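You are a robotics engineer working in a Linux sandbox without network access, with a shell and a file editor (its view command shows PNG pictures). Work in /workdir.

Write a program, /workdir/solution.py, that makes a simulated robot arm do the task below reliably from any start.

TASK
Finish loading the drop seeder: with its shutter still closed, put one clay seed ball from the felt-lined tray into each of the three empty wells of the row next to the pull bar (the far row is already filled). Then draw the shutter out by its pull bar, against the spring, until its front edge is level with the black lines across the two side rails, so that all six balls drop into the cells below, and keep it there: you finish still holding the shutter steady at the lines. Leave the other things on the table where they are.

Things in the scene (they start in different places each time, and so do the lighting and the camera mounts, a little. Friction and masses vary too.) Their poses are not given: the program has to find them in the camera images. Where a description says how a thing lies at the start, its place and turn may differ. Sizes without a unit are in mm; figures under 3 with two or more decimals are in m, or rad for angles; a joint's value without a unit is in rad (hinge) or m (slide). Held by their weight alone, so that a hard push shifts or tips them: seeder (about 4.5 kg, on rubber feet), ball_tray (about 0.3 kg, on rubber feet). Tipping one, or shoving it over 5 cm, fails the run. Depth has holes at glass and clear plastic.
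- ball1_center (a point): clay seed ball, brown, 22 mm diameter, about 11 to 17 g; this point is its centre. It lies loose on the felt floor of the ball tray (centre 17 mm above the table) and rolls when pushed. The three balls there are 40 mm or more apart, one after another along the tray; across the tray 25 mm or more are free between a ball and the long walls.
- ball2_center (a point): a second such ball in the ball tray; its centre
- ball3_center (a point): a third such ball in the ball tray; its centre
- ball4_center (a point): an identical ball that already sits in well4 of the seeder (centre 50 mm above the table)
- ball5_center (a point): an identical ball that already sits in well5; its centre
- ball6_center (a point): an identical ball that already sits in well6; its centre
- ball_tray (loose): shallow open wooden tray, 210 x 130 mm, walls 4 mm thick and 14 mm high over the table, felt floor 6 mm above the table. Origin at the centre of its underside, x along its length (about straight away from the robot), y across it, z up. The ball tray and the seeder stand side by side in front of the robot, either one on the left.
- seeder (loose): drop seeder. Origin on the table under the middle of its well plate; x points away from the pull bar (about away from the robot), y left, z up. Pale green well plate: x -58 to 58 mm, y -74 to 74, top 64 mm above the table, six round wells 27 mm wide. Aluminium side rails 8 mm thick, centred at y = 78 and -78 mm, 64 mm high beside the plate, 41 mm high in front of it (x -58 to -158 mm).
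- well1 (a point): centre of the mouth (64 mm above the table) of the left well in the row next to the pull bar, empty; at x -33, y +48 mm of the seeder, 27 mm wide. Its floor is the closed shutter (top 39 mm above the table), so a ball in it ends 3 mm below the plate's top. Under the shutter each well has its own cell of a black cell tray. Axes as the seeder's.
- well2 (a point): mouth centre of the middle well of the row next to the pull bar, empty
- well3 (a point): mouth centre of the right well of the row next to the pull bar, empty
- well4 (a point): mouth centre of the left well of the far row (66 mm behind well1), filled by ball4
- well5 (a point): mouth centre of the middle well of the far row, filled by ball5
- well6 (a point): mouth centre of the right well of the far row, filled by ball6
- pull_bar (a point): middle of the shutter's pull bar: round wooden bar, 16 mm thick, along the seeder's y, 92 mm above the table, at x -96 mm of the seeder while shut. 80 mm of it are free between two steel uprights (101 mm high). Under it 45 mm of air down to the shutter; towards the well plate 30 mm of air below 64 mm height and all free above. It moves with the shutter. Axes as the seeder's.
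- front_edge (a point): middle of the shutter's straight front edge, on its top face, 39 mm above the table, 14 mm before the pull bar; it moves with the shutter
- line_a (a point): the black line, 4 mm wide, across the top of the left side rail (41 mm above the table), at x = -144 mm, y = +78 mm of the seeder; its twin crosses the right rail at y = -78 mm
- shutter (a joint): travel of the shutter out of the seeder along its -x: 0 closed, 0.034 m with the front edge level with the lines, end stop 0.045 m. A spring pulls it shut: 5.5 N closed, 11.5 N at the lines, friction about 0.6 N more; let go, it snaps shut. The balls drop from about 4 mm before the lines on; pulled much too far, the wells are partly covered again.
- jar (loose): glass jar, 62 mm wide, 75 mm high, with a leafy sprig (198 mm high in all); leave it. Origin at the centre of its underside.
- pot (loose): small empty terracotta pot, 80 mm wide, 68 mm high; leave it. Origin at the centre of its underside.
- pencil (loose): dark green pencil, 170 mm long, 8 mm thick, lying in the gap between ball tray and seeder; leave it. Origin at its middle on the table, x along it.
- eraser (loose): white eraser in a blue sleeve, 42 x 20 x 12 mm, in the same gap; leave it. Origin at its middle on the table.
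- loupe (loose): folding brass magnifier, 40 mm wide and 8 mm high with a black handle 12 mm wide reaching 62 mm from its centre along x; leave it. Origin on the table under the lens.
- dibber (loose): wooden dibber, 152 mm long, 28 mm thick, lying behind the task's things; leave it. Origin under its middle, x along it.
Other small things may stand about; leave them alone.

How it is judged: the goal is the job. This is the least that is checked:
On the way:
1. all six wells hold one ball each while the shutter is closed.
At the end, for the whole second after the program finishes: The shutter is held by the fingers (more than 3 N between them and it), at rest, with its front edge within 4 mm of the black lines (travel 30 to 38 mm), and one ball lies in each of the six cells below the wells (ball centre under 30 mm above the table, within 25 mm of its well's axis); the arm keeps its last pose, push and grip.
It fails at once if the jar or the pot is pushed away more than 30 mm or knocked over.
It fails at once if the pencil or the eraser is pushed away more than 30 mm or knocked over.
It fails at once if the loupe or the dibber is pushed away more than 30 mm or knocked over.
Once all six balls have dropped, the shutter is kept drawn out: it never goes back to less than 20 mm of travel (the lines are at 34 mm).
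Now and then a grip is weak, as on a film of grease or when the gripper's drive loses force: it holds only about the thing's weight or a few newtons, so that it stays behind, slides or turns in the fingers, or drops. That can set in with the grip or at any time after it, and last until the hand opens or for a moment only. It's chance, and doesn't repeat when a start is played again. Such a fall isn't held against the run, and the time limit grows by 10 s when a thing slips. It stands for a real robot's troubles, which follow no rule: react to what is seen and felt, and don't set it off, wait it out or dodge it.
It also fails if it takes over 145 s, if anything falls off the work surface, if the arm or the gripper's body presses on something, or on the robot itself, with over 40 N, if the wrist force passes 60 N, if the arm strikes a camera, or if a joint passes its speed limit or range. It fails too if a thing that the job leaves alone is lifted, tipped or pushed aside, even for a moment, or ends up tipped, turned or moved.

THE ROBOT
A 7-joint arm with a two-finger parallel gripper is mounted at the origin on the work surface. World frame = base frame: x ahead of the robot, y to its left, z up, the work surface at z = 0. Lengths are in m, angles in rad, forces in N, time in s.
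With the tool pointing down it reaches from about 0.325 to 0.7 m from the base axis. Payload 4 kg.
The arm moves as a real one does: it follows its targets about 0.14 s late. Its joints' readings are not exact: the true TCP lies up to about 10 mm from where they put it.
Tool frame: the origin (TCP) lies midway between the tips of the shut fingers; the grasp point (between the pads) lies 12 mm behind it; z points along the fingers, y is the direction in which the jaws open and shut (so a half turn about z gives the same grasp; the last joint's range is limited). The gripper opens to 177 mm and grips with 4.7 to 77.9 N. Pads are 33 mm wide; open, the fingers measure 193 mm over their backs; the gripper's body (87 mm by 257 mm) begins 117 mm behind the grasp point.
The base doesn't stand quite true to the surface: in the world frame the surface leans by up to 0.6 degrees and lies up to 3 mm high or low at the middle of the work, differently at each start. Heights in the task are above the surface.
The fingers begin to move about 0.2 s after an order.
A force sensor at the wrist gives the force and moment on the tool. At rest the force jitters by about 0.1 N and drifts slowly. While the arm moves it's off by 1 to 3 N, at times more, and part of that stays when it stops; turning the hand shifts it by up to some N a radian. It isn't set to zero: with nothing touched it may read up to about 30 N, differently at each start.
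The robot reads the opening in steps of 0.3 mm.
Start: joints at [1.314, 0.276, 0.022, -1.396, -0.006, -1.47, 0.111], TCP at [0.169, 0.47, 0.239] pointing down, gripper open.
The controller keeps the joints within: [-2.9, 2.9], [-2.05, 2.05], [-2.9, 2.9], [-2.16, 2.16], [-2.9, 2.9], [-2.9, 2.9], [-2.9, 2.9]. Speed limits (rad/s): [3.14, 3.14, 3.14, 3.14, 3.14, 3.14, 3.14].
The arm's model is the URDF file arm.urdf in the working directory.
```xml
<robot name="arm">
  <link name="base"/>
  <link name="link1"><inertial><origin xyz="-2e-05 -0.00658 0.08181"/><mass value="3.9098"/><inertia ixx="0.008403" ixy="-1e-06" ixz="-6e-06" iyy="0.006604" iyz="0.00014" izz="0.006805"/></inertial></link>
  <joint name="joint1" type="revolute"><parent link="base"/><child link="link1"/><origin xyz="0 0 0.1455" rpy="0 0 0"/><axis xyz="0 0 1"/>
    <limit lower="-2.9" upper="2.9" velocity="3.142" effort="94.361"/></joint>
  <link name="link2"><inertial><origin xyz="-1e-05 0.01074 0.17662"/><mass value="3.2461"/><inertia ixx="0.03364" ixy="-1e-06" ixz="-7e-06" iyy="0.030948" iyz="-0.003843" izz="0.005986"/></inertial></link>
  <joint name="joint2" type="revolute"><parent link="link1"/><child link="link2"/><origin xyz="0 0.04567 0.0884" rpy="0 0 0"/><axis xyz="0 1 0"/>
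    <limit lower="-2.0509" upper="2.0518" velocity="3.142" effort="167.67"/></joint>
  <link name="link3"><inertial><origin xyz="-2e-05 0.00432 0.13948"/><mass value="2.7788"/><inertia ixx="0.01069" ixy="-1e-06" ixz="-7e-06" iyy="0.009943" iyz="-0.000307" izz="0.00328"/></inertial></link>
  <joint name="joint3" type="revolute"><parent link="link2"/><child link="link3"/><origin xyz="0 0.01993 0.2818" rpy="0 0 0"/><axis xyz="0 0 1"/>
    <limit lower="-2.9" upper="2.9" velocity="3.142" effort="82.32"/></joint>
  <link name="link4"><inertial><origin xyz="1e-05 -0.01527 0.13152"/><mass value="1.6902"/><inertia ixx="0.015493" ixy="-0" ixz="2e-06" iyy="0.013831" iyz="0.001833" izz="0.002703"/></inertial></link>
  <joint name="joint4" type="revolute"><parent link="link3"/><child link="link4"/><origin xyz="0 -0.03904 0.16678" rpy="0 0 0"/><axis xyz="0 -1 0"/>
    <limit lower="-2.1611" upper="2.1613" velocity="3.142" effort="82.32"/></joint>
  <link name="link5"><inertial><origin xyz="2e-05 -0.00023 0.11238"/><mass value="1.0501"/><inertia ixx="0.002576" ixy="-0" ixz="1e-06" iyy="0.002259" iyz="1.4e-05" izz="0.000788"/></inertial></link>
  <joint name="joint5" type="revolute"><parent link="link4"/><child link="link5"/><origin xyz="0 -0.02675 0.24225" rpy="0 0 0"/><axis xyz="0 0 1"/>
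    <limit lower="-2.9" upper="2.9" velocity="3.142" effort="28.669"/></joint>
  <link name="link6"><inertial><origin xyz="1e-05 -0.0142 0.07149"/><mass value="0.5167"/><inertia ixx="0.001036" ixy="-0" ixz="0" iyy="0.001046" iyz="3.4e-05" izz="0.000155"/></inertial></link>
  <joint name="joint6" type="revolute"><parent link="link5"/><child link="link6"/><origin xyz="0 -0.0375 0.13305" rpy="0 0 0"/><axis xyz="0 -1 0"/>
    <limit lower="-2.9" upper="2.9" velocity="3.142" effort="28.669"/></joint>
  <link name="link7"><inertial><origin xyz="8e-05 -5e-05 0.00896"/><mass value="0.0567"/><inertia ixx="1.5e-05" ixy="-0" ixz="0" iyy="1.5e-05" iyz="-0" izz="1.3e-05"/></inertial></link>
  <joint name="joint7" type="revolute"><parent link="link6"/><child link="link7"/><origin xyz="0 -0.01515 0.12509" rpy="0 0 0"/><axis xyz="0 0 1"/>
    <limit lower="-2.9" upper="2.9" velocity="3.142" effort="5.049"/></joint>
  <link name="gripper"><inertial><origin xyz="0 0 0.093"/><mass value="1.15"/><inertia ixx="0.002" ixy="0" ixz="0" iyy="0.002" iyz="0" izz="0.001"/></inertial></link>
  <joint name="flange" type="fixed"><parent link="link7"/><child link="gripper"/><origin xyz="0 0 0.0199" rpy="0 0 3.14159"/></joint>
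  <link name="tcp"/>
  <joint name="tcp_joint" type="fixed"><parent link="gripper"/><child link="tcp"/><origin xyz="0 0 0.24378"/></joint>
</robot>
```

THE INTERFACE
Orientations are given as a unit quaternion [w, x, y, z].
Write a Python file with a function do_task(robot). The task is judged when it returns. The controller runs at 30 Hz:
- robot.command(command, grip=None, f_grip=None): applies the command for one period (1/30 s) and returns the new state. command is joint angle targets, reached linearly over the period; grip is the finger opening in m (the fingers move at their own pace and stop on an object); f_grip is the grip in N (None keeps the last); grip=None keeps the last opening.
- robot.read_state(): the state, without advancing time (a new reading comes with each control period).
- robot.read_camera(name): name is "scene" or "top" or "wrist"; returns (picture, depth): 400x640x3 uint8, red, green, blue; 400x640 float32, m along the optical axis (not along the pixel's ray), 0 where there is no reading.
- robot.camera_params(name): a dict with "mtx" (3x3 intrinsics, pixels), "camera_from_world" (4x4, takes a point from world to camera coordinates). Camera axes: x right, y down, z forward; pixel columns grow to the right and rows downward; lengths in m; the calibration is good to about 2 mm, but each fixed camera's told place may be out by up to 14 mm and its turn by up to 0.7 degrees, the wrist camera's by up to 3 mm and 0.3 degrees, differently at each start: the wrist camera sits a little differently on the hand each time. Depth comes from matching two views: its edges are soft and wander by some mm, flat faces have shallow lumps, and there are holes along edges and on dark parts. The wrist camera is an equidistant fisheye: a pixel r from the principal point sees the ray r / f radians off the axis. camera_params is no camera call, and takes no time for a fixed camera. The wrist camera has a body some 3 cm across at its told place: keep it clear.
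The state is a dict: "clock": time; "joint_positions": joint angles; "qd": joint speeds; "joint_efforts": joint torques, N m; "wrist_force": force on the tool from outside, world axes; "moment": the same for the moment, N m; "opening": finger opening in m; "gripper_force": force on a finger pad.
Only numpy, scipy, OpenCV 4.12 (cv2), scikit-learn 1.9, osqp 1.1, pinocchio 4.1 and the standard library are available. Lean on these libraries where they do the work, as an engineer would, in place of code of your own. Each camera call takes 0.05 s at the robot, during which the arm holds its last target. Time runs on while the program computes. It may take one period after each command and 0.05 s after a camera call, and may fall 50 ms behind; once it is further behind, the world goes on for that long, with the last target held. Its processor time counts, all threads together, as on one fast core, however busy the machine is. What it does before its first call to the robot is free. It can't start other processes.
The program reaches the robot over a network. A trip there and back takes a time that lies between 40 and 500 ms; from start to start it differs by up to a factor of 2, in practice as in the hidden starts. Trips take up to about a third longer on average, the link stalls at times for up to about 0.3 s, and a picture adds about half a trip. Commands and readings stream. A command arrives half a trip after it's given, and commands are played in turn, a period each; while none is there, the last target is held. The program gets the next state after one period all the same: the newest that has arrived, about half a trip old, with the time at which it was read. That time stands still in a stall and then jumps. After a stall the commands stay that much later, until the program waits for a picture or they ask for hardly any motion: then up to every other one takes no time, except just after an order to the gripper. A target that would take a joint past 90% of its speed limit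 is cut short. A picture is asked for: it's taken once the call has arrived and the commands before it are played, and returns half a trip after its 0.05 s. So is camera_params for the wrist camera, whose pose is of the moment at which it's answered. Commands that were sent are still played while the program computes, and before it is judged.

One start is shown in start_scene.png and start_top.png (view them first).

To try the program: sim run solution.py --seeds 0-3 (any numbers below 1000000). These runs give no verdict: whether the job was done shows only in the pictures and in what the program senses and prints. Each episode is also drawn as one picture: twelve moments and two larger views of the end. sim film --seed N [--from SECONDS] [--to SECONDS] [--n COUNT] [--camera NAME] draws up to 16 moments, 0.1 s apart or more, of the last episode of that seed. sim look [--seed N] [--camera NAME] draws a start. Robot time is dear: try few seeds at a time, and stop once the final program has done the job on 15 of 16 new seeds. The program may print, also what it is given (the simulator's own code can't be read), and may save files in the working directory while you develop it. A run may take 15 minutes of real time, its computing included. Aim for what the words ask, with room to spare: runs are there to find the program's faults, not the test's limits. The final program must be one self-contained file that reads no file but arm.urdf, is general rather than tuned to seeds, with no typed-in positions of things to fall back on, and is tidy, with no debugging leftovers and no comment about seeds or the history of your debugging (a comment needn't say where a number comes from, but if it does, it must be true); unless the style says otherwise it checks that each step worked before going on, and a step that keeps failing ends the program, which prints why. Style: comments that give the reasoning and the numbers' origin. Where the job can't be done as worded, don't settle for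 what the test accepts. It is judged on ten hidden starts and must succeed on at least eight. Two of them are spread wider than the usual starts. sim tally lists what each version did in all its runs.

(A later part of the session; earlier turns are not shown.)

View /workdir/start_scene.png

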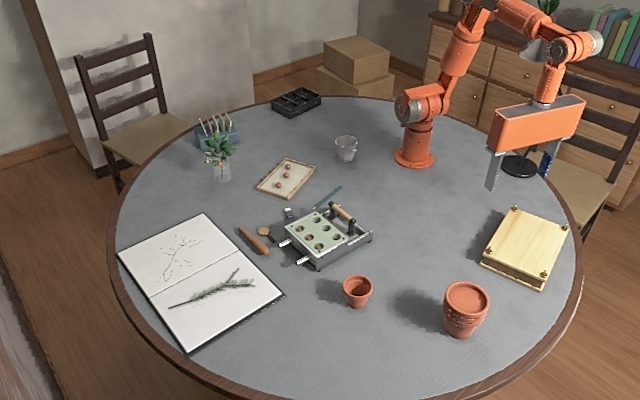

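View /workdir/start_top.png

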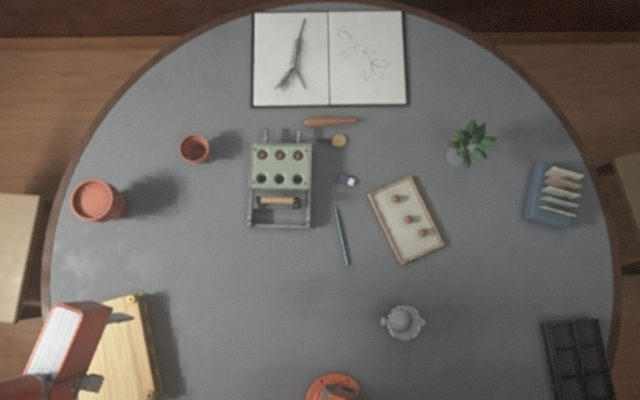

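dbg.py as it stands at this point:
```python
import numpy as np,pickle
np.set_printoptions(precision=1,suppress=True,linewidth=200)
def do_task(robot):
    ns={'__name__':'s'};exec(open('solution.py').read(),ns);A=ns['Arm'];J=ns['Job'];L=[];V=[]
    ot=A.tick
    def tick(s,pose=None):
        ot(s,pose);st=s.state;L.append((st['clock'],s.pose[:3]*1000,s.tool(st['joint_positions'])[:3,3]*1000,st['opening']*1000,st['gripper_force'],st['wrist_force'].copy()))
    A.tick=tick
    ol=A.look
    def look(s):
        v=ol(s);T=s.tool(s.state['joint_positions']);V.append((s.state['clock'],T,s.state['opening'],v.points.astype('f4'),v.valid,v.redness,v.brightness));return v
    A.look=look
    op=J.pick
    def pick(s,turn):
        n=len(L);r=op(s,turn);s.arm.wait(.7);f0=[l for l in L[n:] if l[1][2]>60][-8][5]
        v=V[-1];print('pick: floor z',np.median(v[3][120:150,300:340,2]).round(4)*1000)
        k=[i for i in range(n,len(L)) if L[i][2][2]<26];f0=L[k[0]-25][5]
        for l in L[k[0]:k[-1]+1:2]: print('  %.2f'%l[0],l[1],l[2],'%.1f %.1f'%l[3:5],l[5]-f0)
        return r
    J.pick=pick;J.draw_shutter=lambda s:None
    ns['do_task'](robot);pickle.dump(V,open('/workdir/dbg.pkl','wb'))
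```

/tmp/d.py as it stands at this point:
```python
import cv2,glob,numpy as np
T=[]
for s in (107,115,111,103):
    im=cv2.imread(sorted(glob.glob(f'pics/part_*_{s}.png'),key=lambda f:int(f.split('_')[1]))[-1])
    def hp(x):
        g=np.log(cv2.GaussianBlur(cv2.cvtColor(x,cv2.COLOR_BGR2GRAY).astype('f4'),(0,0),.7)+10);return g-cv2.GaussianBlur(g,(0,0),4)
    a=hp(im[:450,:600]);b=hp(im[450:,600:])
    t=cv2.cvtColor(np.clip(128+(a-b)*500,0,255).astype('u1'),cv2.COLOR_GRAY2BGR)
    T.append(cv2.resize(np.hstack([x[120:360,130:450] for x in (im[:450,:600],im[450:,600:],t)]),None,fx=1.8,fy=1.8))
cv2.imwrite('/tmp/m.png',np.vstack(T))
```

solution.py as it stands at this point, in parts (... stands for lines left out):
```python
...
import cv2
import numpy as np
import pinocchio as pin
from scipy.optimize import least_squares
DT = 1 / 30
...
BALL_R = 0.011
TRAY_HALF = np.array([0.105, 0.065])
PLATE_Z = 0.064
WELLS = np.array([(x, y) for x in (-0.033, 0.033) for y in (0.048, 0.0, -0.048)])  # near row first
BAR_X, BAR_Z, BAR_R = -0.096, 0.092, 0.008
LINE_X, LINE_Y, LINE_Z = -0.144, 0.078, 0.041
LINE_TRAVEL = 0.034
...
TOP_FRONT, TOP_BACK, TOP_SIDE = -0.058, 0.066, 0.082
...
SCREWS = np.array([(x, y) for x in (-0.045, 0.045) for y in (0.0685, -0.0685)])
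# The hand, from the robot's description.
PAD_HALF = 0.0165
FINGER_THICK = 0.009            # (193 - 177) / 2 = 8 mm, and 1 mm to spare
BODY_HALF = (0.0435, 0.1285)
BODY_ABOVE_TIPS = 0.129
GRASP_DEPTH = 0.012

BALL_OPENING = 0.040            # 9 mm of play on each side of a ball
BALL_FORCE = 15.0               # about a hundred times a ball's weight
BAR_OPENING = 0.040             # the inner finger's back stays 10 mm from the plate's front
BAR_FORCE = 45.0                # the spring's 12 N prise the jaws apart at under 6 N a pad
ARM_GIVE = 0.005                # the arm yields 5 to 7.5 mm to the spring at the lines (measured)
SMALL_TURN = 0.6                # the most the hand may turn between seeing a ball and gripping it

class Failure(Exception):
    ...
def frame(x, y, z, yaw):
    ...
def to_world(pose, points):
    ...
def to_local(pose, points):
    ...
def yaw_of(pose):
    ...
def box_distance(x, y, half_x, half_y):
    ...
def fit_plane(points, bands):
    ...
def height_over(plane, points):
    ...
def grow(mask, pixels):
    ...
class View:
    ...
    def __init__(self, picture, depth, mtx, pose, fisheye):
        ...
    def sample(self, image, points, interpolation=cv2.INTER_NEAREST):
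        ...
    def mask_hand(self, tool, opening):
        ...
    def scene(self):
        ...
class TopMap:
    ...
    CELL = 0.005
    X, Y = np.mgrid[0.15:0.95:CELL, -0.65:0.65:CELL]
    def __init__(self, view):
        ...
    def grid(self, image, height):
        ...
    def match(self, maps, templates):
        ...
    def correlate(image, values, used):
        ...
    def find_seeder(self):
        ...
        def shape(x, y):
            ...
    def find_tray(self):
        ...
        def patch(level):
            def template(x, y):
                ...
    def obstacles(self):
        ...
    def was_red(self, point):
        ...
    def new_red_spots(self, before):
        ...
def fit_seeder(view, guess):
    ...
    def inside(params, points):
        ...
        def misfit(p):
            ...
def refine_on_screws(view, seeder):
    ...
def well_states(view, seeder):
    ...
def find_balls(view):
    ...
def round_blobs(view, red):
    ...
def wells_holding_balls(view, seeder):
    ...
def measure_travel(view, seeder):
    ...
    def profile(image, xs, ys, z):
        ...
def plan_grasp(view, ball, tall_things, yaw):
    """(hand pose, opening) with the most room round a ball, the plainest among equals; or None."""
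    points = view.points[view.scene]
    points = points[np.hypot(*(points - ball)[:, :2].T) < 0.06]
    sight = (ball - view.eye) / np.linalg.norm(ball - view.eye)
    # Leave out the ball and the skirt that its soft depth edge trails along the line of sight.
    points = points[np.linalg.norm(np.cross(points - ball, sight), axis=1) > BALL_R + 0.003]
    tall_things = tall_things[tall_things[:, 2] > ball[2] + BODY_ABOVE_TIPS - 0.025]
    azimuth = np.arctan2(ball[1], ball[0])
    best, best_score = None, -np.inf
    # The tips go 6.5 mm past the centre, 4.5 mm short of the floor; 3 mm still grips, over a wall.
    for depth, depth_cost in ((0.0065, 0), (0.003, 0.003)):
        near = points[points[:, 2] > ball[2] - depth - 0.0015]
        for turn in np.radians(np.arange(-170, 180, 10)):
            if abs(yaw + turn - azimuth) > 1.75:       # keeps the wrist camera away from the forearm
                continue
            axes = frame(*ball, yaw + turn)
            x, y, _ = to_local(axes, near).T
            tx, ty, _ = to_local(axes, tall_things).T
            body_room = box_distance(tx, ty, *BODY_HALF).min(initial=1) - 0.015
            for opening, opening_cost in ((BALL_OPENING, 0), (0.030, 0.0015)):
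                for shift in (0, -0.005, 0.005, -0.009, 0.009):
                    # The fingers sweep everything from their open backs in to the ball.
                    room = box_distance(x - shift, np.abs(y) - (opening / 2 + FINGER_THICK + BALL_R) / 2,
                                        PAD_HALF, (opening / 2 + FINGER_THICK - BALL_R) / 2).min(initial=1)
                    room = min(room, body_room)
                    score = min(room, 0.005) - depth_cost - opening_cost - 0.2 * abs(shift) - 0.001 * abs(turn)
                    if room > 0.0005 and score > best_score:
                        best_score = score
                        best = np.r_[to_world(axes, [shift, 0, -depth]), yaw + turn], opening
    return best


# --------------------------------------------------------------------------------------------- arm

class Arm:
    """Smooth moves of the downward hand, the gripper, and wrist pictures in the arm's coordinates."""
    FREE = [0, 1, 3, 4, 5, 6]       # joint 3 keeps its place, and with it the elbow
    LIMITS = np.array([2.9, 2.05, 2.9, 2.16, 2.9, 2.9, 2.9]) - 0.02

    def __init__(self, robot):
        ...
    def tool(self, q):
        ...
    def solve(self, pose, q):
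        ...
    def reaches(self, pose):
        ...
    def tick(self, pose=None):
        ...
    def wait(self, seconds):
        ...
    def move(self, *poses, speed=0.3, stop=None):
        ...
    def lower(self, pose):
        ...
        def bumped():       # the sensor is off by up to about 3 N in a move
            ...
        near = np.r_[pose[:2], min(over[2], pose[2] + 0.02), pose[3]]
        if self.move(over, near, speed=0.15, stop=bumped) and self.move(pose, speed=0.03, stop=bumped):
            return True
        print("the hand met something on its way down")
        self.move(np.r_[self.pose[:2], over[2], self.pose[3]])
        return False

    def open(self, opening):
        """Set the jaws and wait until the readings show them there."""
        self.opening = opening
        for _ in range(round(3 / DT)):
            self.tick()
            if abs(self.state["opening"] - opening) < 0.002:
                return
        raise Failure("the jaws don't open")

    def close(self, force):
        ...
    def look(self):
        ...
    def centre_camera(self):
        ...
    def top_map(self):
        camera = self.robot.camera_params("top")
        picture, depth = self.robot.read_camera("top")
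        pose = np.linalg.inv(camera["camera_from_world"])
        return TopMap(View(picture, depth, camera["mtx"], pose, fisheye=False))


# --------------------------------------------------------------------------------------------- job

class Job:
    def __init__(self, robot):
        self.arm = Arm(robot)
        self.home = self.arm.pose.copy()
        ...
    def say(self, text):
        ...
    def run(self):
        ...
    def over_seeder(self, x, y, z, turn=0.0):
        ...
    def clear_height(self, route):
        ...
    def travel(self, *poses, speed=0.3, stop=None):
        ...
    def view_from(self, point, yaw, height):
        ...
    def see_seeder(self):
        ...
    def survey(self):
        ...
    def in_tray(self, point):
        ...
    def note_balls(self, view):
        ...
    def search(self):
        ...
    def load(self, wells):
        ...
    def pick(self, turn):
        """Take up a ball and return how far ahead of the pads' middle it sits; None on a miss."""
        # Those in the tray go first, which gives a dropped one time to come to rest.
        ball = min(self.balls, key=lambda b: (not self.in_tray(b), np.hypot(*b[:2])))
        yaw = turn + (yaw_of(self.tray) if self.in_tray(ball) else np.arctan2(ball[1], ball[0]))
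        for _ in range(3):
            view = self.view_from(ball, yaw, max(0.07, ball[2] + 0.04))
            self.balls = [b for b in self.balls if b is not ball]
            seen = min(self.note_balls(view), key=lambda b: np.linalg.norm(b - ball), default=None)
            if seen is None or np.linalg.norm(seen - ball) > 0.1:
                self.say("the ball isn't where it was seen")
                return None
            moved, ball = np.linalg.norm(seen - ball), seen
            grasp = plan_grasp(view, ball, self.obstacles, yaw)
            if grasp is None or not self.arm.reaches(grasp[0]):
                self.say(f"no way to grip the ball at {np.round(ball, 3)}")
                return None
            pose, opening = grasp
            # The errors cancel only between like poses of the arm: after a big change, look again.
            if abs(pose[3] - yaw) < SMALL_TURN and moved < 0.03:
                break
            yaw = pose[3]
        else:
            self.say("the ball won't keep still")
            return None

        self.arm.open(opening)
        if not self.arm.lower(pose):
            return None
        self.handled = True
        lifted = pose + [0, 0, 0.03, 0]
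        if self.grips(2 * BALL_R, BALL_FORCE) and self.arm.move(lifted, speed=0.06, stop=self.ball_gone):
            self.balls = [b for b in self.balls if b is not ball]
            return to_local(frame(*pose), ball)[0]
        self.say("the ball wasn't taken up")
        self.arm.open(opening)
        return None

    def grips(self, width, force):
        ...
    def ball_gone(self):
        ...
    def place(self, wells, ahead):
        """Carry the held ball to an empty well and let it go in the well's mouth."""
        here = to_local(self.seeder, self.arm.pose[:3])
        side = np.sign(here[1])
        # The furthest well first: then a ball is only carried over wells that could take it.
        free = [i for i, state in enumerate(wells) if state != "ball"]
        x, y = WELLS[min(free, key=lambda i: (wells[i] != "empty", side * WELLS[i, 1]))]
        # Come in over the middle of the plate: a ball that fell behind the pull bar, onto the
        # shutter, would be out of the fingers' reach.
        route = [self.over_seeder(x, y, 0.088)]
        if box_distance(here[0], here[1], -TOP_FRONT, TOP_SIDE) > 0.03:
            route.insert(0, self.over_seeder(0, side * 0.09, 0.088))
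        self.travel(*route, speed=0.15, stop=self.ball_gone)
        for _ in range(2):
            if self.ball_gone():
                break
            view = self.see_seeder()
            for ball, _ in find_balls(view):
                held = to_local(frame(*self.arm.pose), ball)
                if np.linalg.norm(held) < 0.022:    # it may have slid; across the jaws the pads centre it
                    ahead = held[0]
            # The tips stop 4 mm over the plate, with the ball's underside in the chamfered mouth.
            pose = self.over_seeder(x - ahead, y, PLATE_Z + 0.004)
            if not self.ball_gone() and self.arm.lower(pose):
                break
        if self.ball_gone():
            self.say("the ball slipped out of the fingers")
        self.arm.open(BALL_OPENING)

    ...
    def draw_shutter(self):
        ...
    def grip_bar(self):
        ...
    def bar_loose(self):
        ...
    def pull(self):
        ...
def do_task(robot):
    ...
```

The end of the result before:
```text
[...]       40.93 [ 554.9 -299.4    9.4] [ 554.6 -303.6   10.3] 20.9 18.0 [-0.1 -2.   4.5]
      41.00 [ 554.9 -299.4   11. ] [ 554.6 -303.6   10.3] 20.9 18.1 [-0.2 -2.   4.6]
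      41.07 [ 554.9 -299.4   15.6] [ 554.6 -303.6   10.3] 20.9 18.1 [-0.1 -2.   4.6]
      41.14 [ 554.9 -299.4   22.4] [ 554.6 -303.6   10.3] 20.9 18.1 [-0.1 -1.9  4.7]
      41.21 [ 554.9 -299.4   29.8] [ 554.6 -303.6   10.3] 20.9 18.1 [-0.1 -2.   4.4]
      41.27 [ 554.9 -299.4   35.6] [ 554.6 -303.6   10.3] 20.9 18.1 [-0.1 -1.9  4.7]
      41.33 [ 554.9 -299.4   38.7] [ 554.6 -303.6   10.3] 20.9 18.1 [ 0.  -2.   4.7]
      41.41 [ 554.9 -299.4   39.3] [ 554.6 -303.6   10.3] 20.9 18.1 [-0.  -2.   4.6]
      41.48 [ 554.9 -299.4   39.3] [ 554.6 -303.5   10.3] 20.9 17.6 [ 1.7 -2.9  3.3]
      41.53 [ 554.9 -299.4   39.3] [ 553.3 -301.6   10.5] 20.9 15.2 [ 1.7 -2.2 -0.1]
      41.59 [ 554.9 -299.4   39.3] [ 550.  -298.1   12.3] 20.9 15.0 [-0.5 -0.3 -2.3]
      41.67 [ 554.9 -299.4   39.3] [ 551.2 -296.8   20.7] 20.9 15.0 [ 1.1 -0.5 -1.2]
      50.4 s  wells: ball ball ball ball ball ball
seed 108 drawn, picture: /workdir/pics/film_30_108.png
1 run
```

```bash
cd /workdir; cat > /tmp/ed.py <<'E'
s=open('solution.py').read()
def rep(a,b):
    global s
    assert s.count(a)==1,(s.count(a),a)
    s=s.replace(a,b)
def between(a,b,new):
    global s
    i=s.index(a);j=s.index(b,i);s=s[:i]+new+s[j:]
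rep('''BALL_OPENING = 0.040 ''','''# Against what the wrist camera shows, the tips can be some 5 mm lower than aimed (measured by touch).
BALL_DEPTH = 0.0045             # of the tips past a ball's centre, which is 6.5 mm short of its floor
RELEASE_GAP = 0.007             # of the tips over the plate; the ball's underside is then about level with it
BALL_OPENING = 0.040 ''')
between('    tall_things = tall_things[','# ------------------------------------------------------------------------------------------','''    points = points[points[:, 2] > ball[2] - BALL_R + 0.003]      # the floor's noise is under 1 mm
    tall_things = tall_things[tall_things[:, 2] > ball[2] + BODY_ABOVE_TIPS - 0.025]
    azimuth = np.arctan2(ball[1], ball[0])
    best, best_score = None, -np.inf
    for turn in np.radians(np.arange(-170, 180, 10)):
        if abs(yaw + turn - azimuth) > 1.75:       # keeps the wrist camera away from the forearm
            continue
        axes = frame(*ball, yaw + turn)
        x, y, _ = to_local(axes, points).T
        tall_x, tall_y, _ = to_local(axes, tall_things).T
        body_room = box_distance(tall_x, tall_y, *BODY_HALF).min(initial=1) - 0.015
        # Next to a wall, the jaws open less or take the ball near the pads' edge.
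        for opening, opening_cost in ((BALL_OPENING, 0), (0.030, 0.0015)):
            back = opening / 2 + FINGER_THICK       # the fingers sweep all from there in to the ball
            for shift in (0, -0.005, 0.005, -0.009, 0.009):
                gaps = box_distance(x - shift, np.abs(y) - (back + BALL_R) / 2, PAD_HALF, (back - BALL_R) / 2)
                room = min(gaps.min(initial=1), body_room)
                score = min(room, 0.005) - opening_cost - 0.2 * abs(shift) - 0.001 * abs(turn)
                if room > 0.0005 and score > best_score:
                    best_score = score
                    best = np.r_[to_world(axes, [shift, 0, -BALL_DEPTH]), yaw + turn], opening
    return best


''')
rep('''    def open(self, opening):
''','''    def ease_off(self):
        """Rise a little if the open fingers touch the floor, which they would drag along in closing."""
        for _ in range(3):
            for _ in range(round(1.2 / DT)):        # until the readings have caught up with the hand
                self.tick()
                if abs(self.tool(self.state["joint_positions"])[2, 3] - self.pose[2]) < 0.0004:
                    break
            if self.state["gripper_force"] < 0.1:   # the pads read no force at all in the air
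                return
            print("the fingertips touch the floor; easing off")
            self.move(self.pose + [0, 0, 0.0015, 0])

    def open(self, opening):
''')
rep('''        self.handled = True
''','''        self.arm.ease_off()
        self.handled = True
''')
rep("self.arm.move(lifted, speed=0.06,","self.arm.move(lifted, speed=0.035,")
rep('''            # The tips stop 4 mm over the plate, with the ball's underside in the chamfered mouth.
''','')
rep("PLATE_Z + 0.004)","PLATE_Z + RELEASE_GAP)")
rep("let it go in the well's mouth.","let it go just over the well's mouth.")
open('solution.py','w').write(s)
E
python3 /tmp/ed.py; sed -n '/^def plan_grasp/,/^class Arm/p' solution.py; sim run dbg.py --seeds 108 | awk 'NR<6 || /s  |pick|ease/ || NR%3==0'
```

```text
def plan_grasp(view, ball, tall_things, yaw):
    """(hand pose, opening) with the most room round a ball, the plainest among equals; or None."""
    points = view.points[view.scene]
    points = points[np.hypot(*(points - ball)[:, :2].T) < 0.06]
    sight = (ball - view.eye) / np.linalg.norm(ball - view.eye)
    # Leave out the ball and the skirt that its soft depth edge trails along the line of sight.
    points = points[np.linalg.norm(np.cross(points - ball, sight), axis=1) > BALL_R + 0.003]
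    points = points[points[:, 2] > ball[2] - BALL_R + 0.003]      # the floor's noise is under 1 mm
    tall_things = tall_things[tall_things[:, 2] > ball[2] + BODY_ABOVE_TIPS - 0.025]
    azimuth = np.arctan2(ball[1], ball[0])
    best, best_score = None, -np.inf
    for turn in np.radians(np.arange(-170, 180, 10)):
        if abs(yaw + turn - azimuth) > 1.75:       # keeps the wrist camera away from the forearm
            continue
        axes = frame(*ball, yaw + turn)
        x, y, _ = to_local(axes, points).T
        tall_x, tall_y, _ = to_local(axes, tall_things).T
        body_room = box_distance(tall_x, tall_y, *BODY_HALF).min(initial=1) - 0.015
        # Next to a wall, the jaws open less or take the ball near the pads' edge.
        for opening, opening_cost in ((BALL_OPENING, 0), (0.030, 0.0015)):
            back = opening / 2 + FINGER_THICK       # the fingers sweep all from there in to the ball
            for shift in (0, -0.005, 0.005, -0.009, 0.009):
                gaps = box_distance(x - shift, np.abs(y) - (back + BALL_R) / 2, PAD_HALF, (back - BALL_R) / 2)
                room = min(gaps.min(initial=1), body_room)
                score = min(room, 0.005) - opening_cost - 0.2 * abs(shift) - 0.001 * abs(turn)
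                if room > 0.0005 and score > best_score:
                    best_score = score
                    best = np.r_[to_world(axes, [shift, 0, -BALL_DEPTH]), yaw + turn], opening
    return best


# --------------------------------------------------------------------------------------------- arm

class Arm:
seed 108: ran (54.12 s, 2.4 s of it while the program computed)
  peaks (forces smoothed over 0.04 s; joint_speed as a share of its limit): {'wrist_N': 3.36, 'joint_speed': 0.53}
  printed:
      12.0 s  gripped 20.9 mm with 15.0 N
    pick: floor z 5.9
      10.68 [ 451.7 -270.1   12.1] [ 452.3 -269.9   24.5] 40.1 0.0 [0.5 1.2 0.1]
      10.88 [ 451.7 -270.1   12.1] [ 451.9 -269.7   14.9] 40.1 0.0 [0.6 1.  0.4]
      11.07 [ 451.7 -270.1   12.1] [ 451.9 -269.9   12.4] 40.1 0.0 [0.3 1.1 0. ]
      11.28 [ 451.7 -270.1   12.1] [ 451.9 -270.    12.1] 40.1 0.0 [0.5 1.  0. ]
      11.47 [ 451.7 -270.1   12.1] [ 451.8 -270.1   12.1] 40.1 0.0 [0.4 1.1 0.2]
      11.68 [ 451.7 -270.1   12.1] [ 451.8 -270.1   12.1] 38.6 0.0 [0.5 0.9 0.1]
      11.88 [ 451.7 -270.1   12.1] [ 451.7 -270.1   12.1] 20.9 15.0 [0.3 1.1 0.2]
      12.08 [ 451.7 -270.1   12.5] [ 451.7 -270.1   12.1] 20.9 15.0 [0.5 0.9 0.2]
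      12.28 [ 451.7 -270.1   19.1] [ 451.7 -270.1   12.1] 20.9 15.0 [0.5 0.8 0.2]
      12.47 [ 451.7 -270.1   31.7] [ 451.7 -270.1   12.1] 20.9 15.0 [0.4 1.  0.1]
      12.68 [ 451.7 -270.1   40.7] [ 449.9 -269.3   12.2] 20.9 15.0 [ 0.9  1.2 -0.7]
      12.88 [ 451.7 -270.1   42.1] [ 450.6 -269.8   23.1] 20.9 15.0 [ 0.6  0.7 -0.1]
      21.4 s  wells: ball empty empty ball ball ball
      27.4 s  gripped 20.9 mm with 15.0 N
    pick: floor z 5.4
      26.16 [ 506.9 -276.3   11.5] [ 506.8 -276.6   18.4] 40.1 0.0 [-0.1  0.2 -0.1]
      26.36 [ 506.9 -276.3   11.5] [ 506.6 -276.5   12.5] 40.1 0.0 [ 0.6  0.2 -0.2]
      26.56 [ 506.9 -276.3   11.5] [ 506.8 -276.6   11.7] 40.1 0.0 [ 0.5  0.  -0.2]
      26.75 [ 506.9 -276.3   11.5] [ 506.8 -276.6   11.6] 40.1 0.0 [0.5 0.2 0.1]
      26.96 [ 506.9 -276.3   11.5] [ 506.9 -276.4   11.6] 40.1 0.0 [ 0.4  0.4 -0. ]
      27.15 [ 506.9 -276.3   11.5] [ 506.9 -276.3   11.5] 24.7 0.0 [ 0.2  0.3 -0. ]
      27.35 [ 506.9 -276.3   11.5] [ 506.9 -276.3   11.5] 20.9 15.0 [0.4 0.2 0. ]
      27.56 [ 506.9 -276.3   14.1] [ 506.9 -276.3   11.5] 20.9 15.0 [ 0.3  0.1 -0.1]
      27.76 [ 506.9 -276.3   24.7] [ 506.9 -276.3   11.5] 20.9 15.0 [0.4 0.  0.1]
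      27.96 [ 506.9 -276.3   36.6] [ 506.9 -276.3   11.5] 20.9 15.0 [0.5 0.1 0. ]
      28.16 [ 506.9 -276.3   41.4] [ 503.9 -275.1   14.9] 20.9 15.0 [-0.1  0.2 -1.2]
      36.6 s  wells: ball ball empty ball ball ball
      42.9 s  gripped 20.9 mm with 15.0 N
    pick: floor z 6.1
      41.59 [ 555.3 -298.3   12.2] [ 555.6 -298.3   24.2] 40.1 0.0 [ 0.4  1.1 -0.2]
      41.79 [ 555.3 -298.3   12.2] [ 555.3 -298.1   15.1] 40.1 0.0 [ 0.6  1.4 -0.8]
      41.99 [ 555.3 -298.3   12.2] [ 555.4 -298.1   12.5] 40.1 0.0 [ 1.   1.6 -0.6]
      42.19 [ 555.3 -298.3   12.2] [ 555.4 -298.2   12.3] 40.1 0.0 [ 0.9  1.5 -0.5]
      42.39 [ 555.3 -298.3   12.2] [ 555.4 -298.1   12.2] 40.1 0.0 [ 0.9  1.5 -0.6]
      42.58 [ 555.3 -298.3   12.2] [ 555.4 -298.1   12.2] 39.8 0.0 [ 0.8  1.5 -0.5]
      42.78 [ 555.3 -298.3   12.2] [ 555.3 -298.1   12.2] 20.9 15.0 [ 0.8  1.7 -0.5]
      42.98 [ 555.3 -298.3   12.6] [ 555.3 -298.1   12.2] 20.9 15.0 [ 0.8  1.6 -0.4]
      43.17 [ 555.3 -298.3   19.2] [ 555.3 -298.1   12.2] 20.9 15.0 [ 0.7  1.4 -0.5]
      43.39 [ 555.3 -298.3   31.8] [ 555.3 -298.1   12.2] 20.9 15.0 [ 0.9  1.5 -0.6]
      43.59 [ 555.3 -298.3   40.8] [ 553.8 -297.5   12.2] 20.9 15.0 [ 0.7  1.2 -0.5]
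      43.78 [ 555.3 -298.3   42.2] [ 553.7 -297.6   21.6] 20.9 15.0 [ 0.8  1.5 -0.5]
      52.3 s  wells: ball ball ball ball ball ball
1 run
```

```bash
cd /workdir; rm -f dbg.py dbg.pkl; cat > /tmp/ends.py <<'E'
import sys,cv2,numpy as np,glob
rows=[]
for s in sys.argv[1:]:
    im=cv2.imread(sorted(glob.glob(f'pics/film_*_{s}.png'),key=lambda f:int(f.split('_')[1]))[-1])
    w=cv2.resize(im[830:970,170:450],None,fx=2,fy=2,interpolation=cv2.INTER_CUBIC);t=im[750:1030,700:1100].copy();cv2.putText(t,s,(5,30),0,1,(0,255,255),2)
    rows.append(np.hstack([w,t]))
cv2.imwrite('/tmp/m.png',np.vstack([np.hstack(rows[i:i+2]) for i in range(0,len(rows),2)]))
E
sim run solution.py --seeds 200-207 | grep -vE 'gripped 20.9 mm with 15.0|drawn'; python3 /tmp/ends.py $(seq 200 207); sim tally | tail -1
```

View /tmp/m.png

```text
seed 200: ran (62.14 s, 1.98 s of it while the program computed)
  peaks (forces smoothed over 0.04 s; joint_speed as a share of its limit): {'wrist_N': 12.9, 'joint_speed': 0.52}
  printed:
      21.6 s  wells: ball empty empty ball ball ball
      36.9 s  wells: ball ball empty ball ball ball
      52.6 s  wells: ball ball ball ball ball ball
      57.8 s  gripped 15.4 mm with 45.0 N
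      60.4 s  shutter at 33.4 mm, 0 balls left in the wells
      60.4 s  all six balls have dropped; holding the shutter at the lines
seed 201: ran (58.58 s, 2.19 s of it while the program computed)
  peaks (forces smoothed over 0.04 s; joint_speed as a share of its limit): {'wrist_N': 13.32, 'joint_speed': 0.53}
  printed:
      19.1 s  wells: ball empty empty ball ball ball
      33.3 s  wells: ball ball empty ball ball ball
      47.7 s  wells: ball ball ball ball ball ball
      52.9 s  gripped 15.4 mm with 45.0 N
      55.5 s  shutter at 31.8 mm, 0 balls left in the wells
      56.9 s  shutter at 33.8 mm, 0 balls left in the wells
      56.9 s  all six balls have dropped; holding the shutter at the lines
seed 202: ran (56.7 s, 1.87 s of it while the program computed)
  peaks (forces smoothed over 0.04 s; joint_speed as a share of its limit): {'wrist_N': 13.22, 'joint_speed': 0.53}
  printed:
      19.1 s  wells: ball empty empty ball ball ball
      32.7 s  wells: ball ball empty ball ball ball
      46.1 s  wells: ball ball ball ball ball ball
      51.1 s  gripped 15.4 mm with 45.0 N
      53.7 s  shutter at 33.0 mm, 0 balls left in the wells
      55.0 s  shutter at 33.8 mm, 0 balls left in the wells
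      55.0 s  all six balls have dropped; holding the shutter at the lines
seed 203: ran (63.75 s, 2.05 s of it while the program computed)
  peaks (forces smoothed over 0.04 s; joint_speed as a share of its limit): {'wrist_N': 13.63, 'joint_speed': 0.53}
  printed:
      21.6 s  wells: ball empty empty ball ball ball
      37.2 s  wells: ball ball empty ball ball ball
      52.8 s  wells: ball ball ball ball ball ball
      58.0 s  gripped 15.4 mm with 45.0 N
      60.6 s  shutter at 31.7 mm, 0 balls left in the wells
      62.0 s  shutter at 33.6 mm, 0 balls left in the wells
      62.0 s  all six balls have dropped; holding the shutter at the lines
seed 204: ran (58.12 s, 2.39 s of it while the program computed)
  peaks (forces smoothed over 0.04 s; joint_speed as a share of its limit): {'wrist_N': 14.34, 'joint_speed': 0.53}
  printed:
      19.2 s  wells: ball empty empty ball ball ball
      33.3 s  wells: ball ball empty ball ball ball
      48.1 s  wells: ball ball ball ball ball ball
      53.0 s  gripped 15.4 mm with 45.0 N
      55.4 s  shutter at 29.6 mm, 0 balls left in the wells
      56.5 s  shutter at 33.8 mm, 0 balls left in the wells
      56.5 s  all six balls have dropped; holding the shutter at the lines
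seed 205: ran (58.75 s, 1.96 s of it while the program computed)
  peaks (forces smoothed over 0.04 s; joint_speed as a share of its limit): {'wrist_N': 14.15, 'joint_speed': 0.53}
  printed:
      20.5 s  wells: ball empty empty ball ball ball
      34.6 s  wells: ball ball empty ball ball ball
      40.2 s  gripped 20.9 mm with 11.2 N
      48.4 s  wells: ball ball ball ball ball ball
      53.4 s  gripped 15.4 mm with 45.0 N
      55.8 s  shutter at 30.9 mm, 0 balls left in the wells
      57.1 s  shutter at 33.6 mm, 0 balls left in the wells
      57.1 s  all six balls have dropped; holding the shutter at the lines
seed 206: ran (58.82 s, 2.26 s of it while the program computed)
  peaks (forces smoothed over 0.04 s; joint_speed as a share of its limit): {'wrist_N': 12.89, 'joint_speed': 0.53}
  printed:
      20.2 s  wells: ball empty empty ball ball ball
      34.2 s  wells: ball ball empty ball ball ball
      48.5 s  wells: ball ball ball ball ball ball
      53.5 s  gripped 15.4 mm with 45.0 N
      55.9 s  shutter at 32.6 mm, 0 balls left in the wells
      57.2 s  shutter at 33.9 mm, 0 balls left in the wells
      57.2 s  all six balls have dropped; holding the shutter at the lines
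seed 207: ran (54.28 s, 2.02 s of it while the program computed)
  peaks (forces smoothed over 0.04 s; joint_speed as a share of its limit): {'wrist_N': 12.62, 'joint_speed': 0.53}
  printed:
      18.3 s  wells: ball empty empty ball ball ball
      31.4 s  wells: ball ball empty ball ball ball
      44.6 s  wells: ball ball ball ball ball ball
      49.9 s  gripped 15.4 mm with 45.0 N
      52.5 s  shutter at 34.2 mm, 0 balls left in the wells
      52.5 s  all six balls have dropped; holding the shutter at the lines
8 run
version 10, solution.py as it stands: 8 runs, on seeds 200-207; peak wrist force 14 N, highest fall 16 mm, largest shift of a thing to be left alone 0 mm
```

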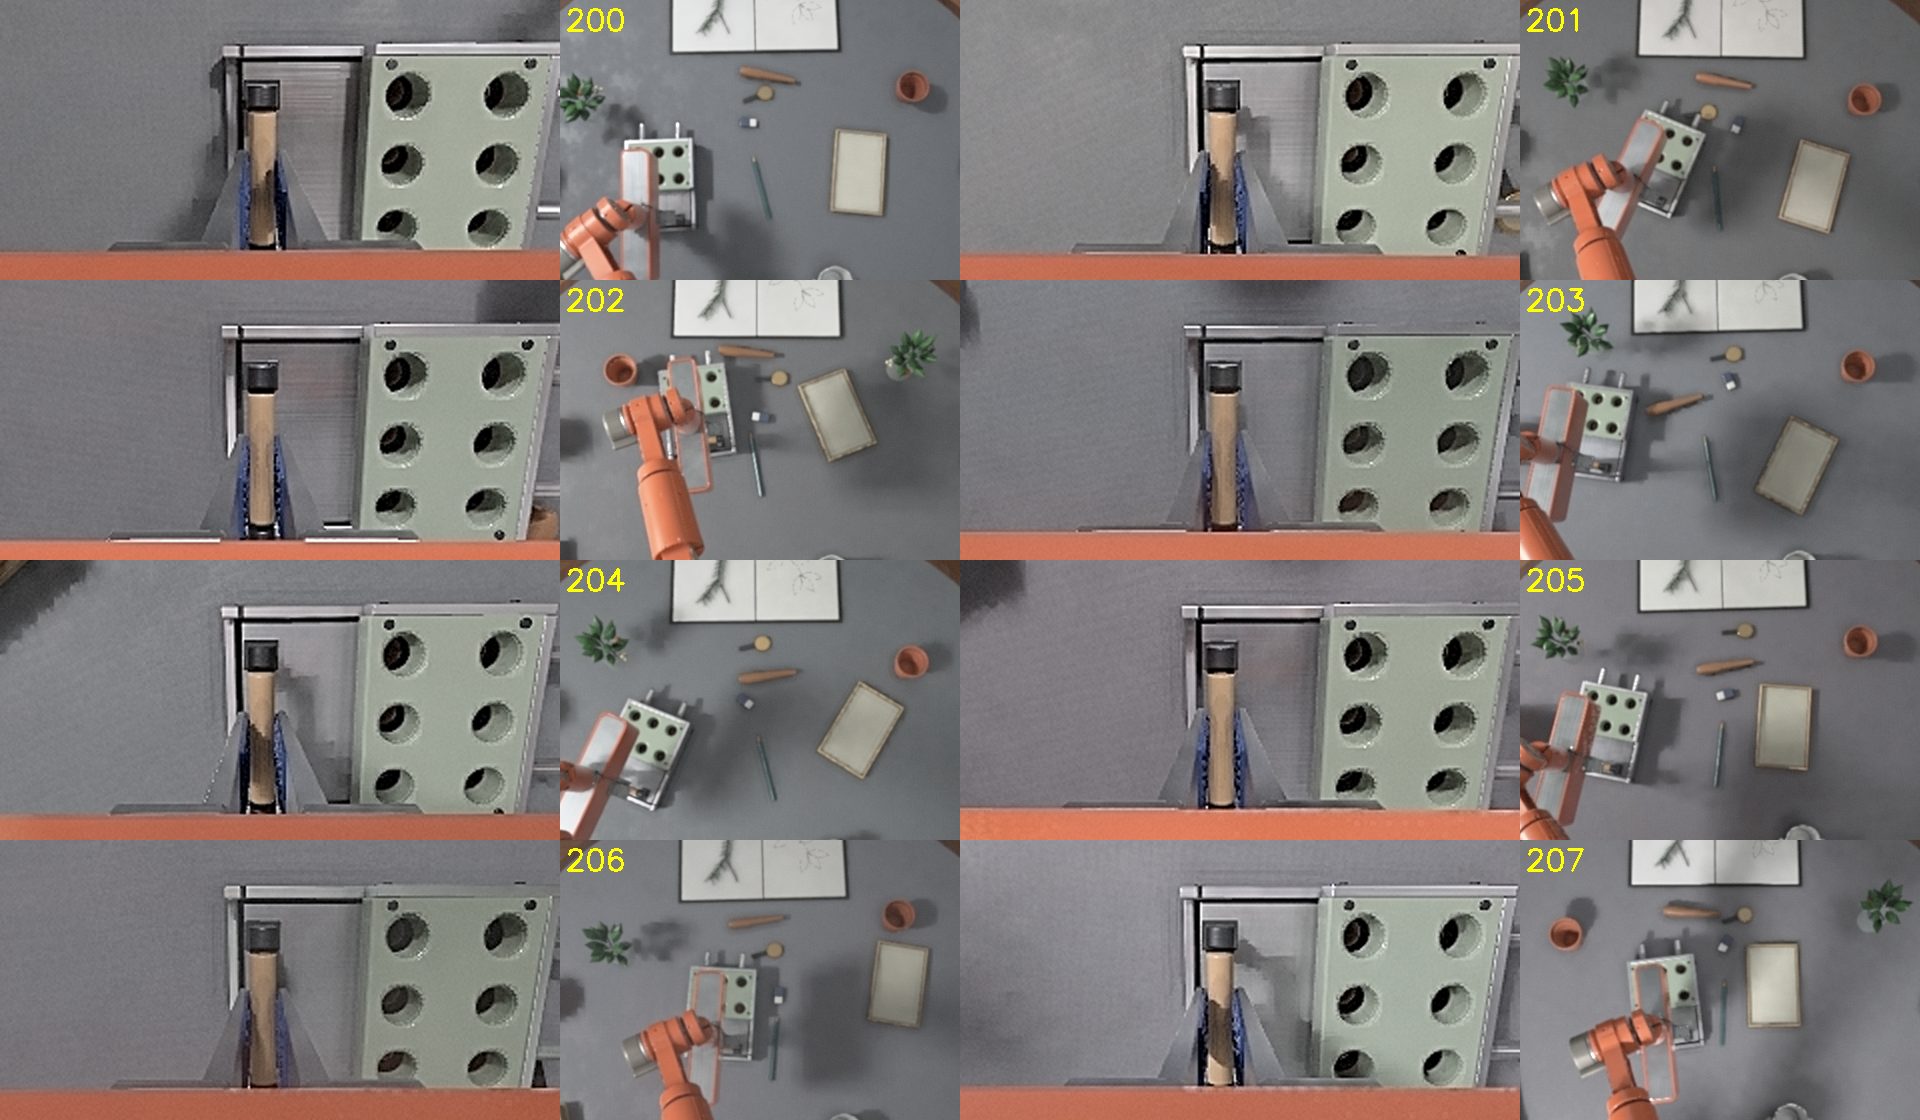

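```bash
cd /workdir; sim run solution.py --seeds 208-215 | grep -vE 'gripped 20.9 mm with 15.0|drawn'; python3 /tmp/ends.py $(seq 208 215); sim tally | tail -1; ls
```

View /tmp/m.png

```text
seed 208: ran (55.59 s, 2.51 s of it while the program computed)
  peaks (forces smoothed over 0.04 s; joint_speed as a share of its limit): {'wrist_N': 13.46, 'joint_speed': 0.53}
  printed:
      18.2 s  wells: ball empty empty ball ball ball
      31.7 s  wells: ball ball empty ball ball ball
      45.2 s  wells: ball ball ball ball ball ball
      50.3 s  gripped 15.4 mm with 45.0 N
      52.7 s  shutter at 31.2 mm, 0 balls left in the wells
      54.0 s  shutter at 33.7 mm, 0 balls left in the wells
      54.0 s  all six balls have dropped; holding the shutter at the lines
seed 209: ran (63.1 s, 2.09 s of it while the program computed)
  peaks (forces smoothed over 0.04 s; joint_speed as a share of its limit): {'wrist_N': 12.12, 'joint_speed': 0.53}
  printed:
      23.2 s  wells: empty empty ball ball ball ball
      38.4 s  wells: empty ball ball ball ball ball
      53.2 s  wells: ball ball ball ball ball ball
      58.6 s  gripped 15.4 mm with 45.0 N
      61.3 s  shutter at 33.9 mm, 0 balls left in the wells
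      61.3 s  all six balls have dropped; holding the shutter at the lines
seed 210: ran (56.84 s, 1.75 s of it while the program computed)
  peaks (forces smoothed over 0.04 s; joint_speed as a share of its limit): {'wrist_N': 12.4, 'joint_speed': 0.53}
  printed:
      20.2 s  wells: empty empty ball ball ball ball
      33.6 s  wells: empty ball ball ball ball ball
      47.3 s  wells: ball ball ball ball ball ball
      52.5 s  gripped 15.4 mm with 45.0 N
      55.1 s  shutter at 33.5 mm, 0 balls left in the wells
      55.1 s  all six balls have dropped; holding the shutter at the lines
seed 211: ran (50.88 s, 1.64 s of it while the program computed)
  peaks (forces smoothed over 0.04 s; joint_speed as a share of its limit): {'wrist_N': 12.7, 'joint_speed': 0.53}
  printed:
      16.9 s  wells: ball empty empty ball ball ball
      29.3 s  wells: ball ball empty ball ball ball
      41.7 s  wells: ball ball ball ball ball ball
      46.8 s  gripped 15.4 mm with 45.0 N
      49.2 s  shutter at 33.3 mm, 0 balls left in the wells
      49.2 s  all six balls have dropped; holding the shutter at the lines
seed 212: ran (59.53 s, 2.43 s of it while the program computed)
  peaks (forces smoothed over 0.04 s; joint_speed as a share of its limit): {'wrist_N': 12.44, 'joint_speed': 0.53}
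  printed:
      20.6 s  wells: empty empty ball ball ball ball
      35.1 s  wells: empty ball ball ball ball ball
      49.6 s  wells: ball ball ball ball ball ball
      54.4 s  gripped 15.4 mm with 45.0 N
      56.8 s  shutter at 31.1 mm, 0 balls left in the wells
      58.0 s  shutter at 33.7 mm, 0 balls left in the wells
      58.0 s  all six balls have dropped; holding the shutter at the lines
seed 213: ran (57.32 s, 2.46 s of it while the program computed)
  peaks (forces smoothed over 0.04 s; joint_speed as a share of its limit): {'wrist_N': 12.8, 'joint_speed': 0.53}
  printed:
      19.6 s  wells: empty empty ball ball ball ball
      34.5 s  wells: empty ball ball ball ball ball
      48.0 s  wells: ball ball ball ball ball ball
      53.1 s  gripped 15.4 mm with 45.0 N
      55.7 s  shutter at 33.6 mm, 0 balls left in the wells
      55.7 s  all six balls have dropped; holding the shutter at the lines
seed 214: ran (57.44 s, 2.19 s of it while the program computed)
  peaks (forces smoothed over 0.04 s; joint_speed as a share of its limit): {'wrist_N': 12.48, 'joint_speed': 0.52}
  printed:
      18.9 s  wells: ball empty empty ball ball ball
      33.0 s  wells: ball ball empty ball ball ball
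      46.6 s  wells: ball ball ball ball ball ball
      51.8 s  gripped 15.4 mm with 45.0 N
      54.4 s  shutter at 30.6 mm, 0 balls left in the wells
      55.8 s  shutter at 33.7 mm, 0 balls left in the wells
      55.8 s  all six balls have dropped; holding the shutter at the lines
seed 215: ran (59.39 s, 2.24 s of it while the program computed)
  peaks (forces smoothed over 0.04 s; joint_speed as a share of its limit): {'wrist_N': 12.78, 'joint_speed': 0.53}
  printed:
      20.3 s  wells: ball empty empty ball ball ball
      35.2 s  wells: ball ball empty ball ball ball
      49.6 s  wells: ball ball ball ball ball ball
      55.0 s  gripped 15.4 mm with 45.0 N
      57.6 s  shutter at 34.0 mm, 0 balls left in the wells
      57.6 s  all six balls have dropped; holding the shutter at the lines
8 run
version 10, solution.py as it stands: 16 runs, on seeds 200-215; peak wrist force 14 N, highest fall 19 mm, largest shift of a thing to be left alone 0 mm
arm.urdf
pics
solution.py
start_scene.png
start_top.png
```

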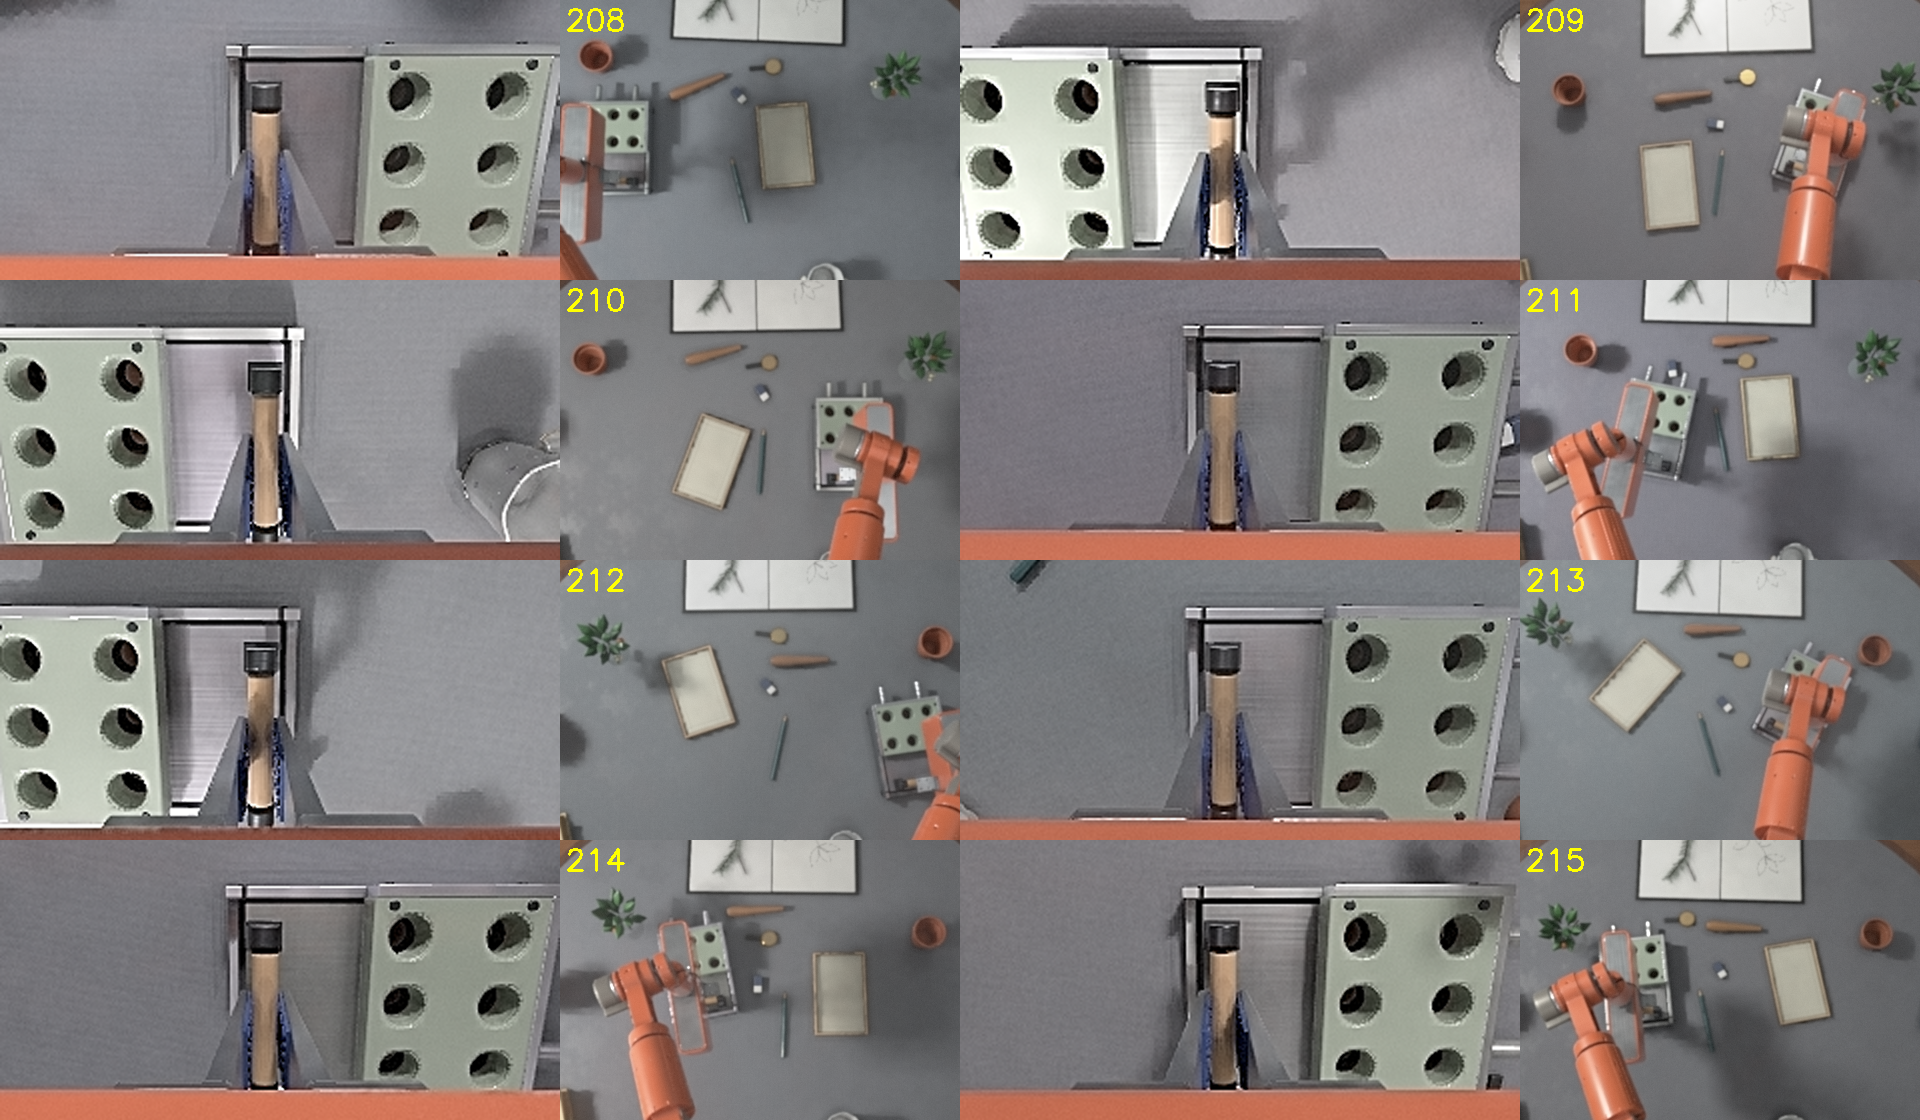

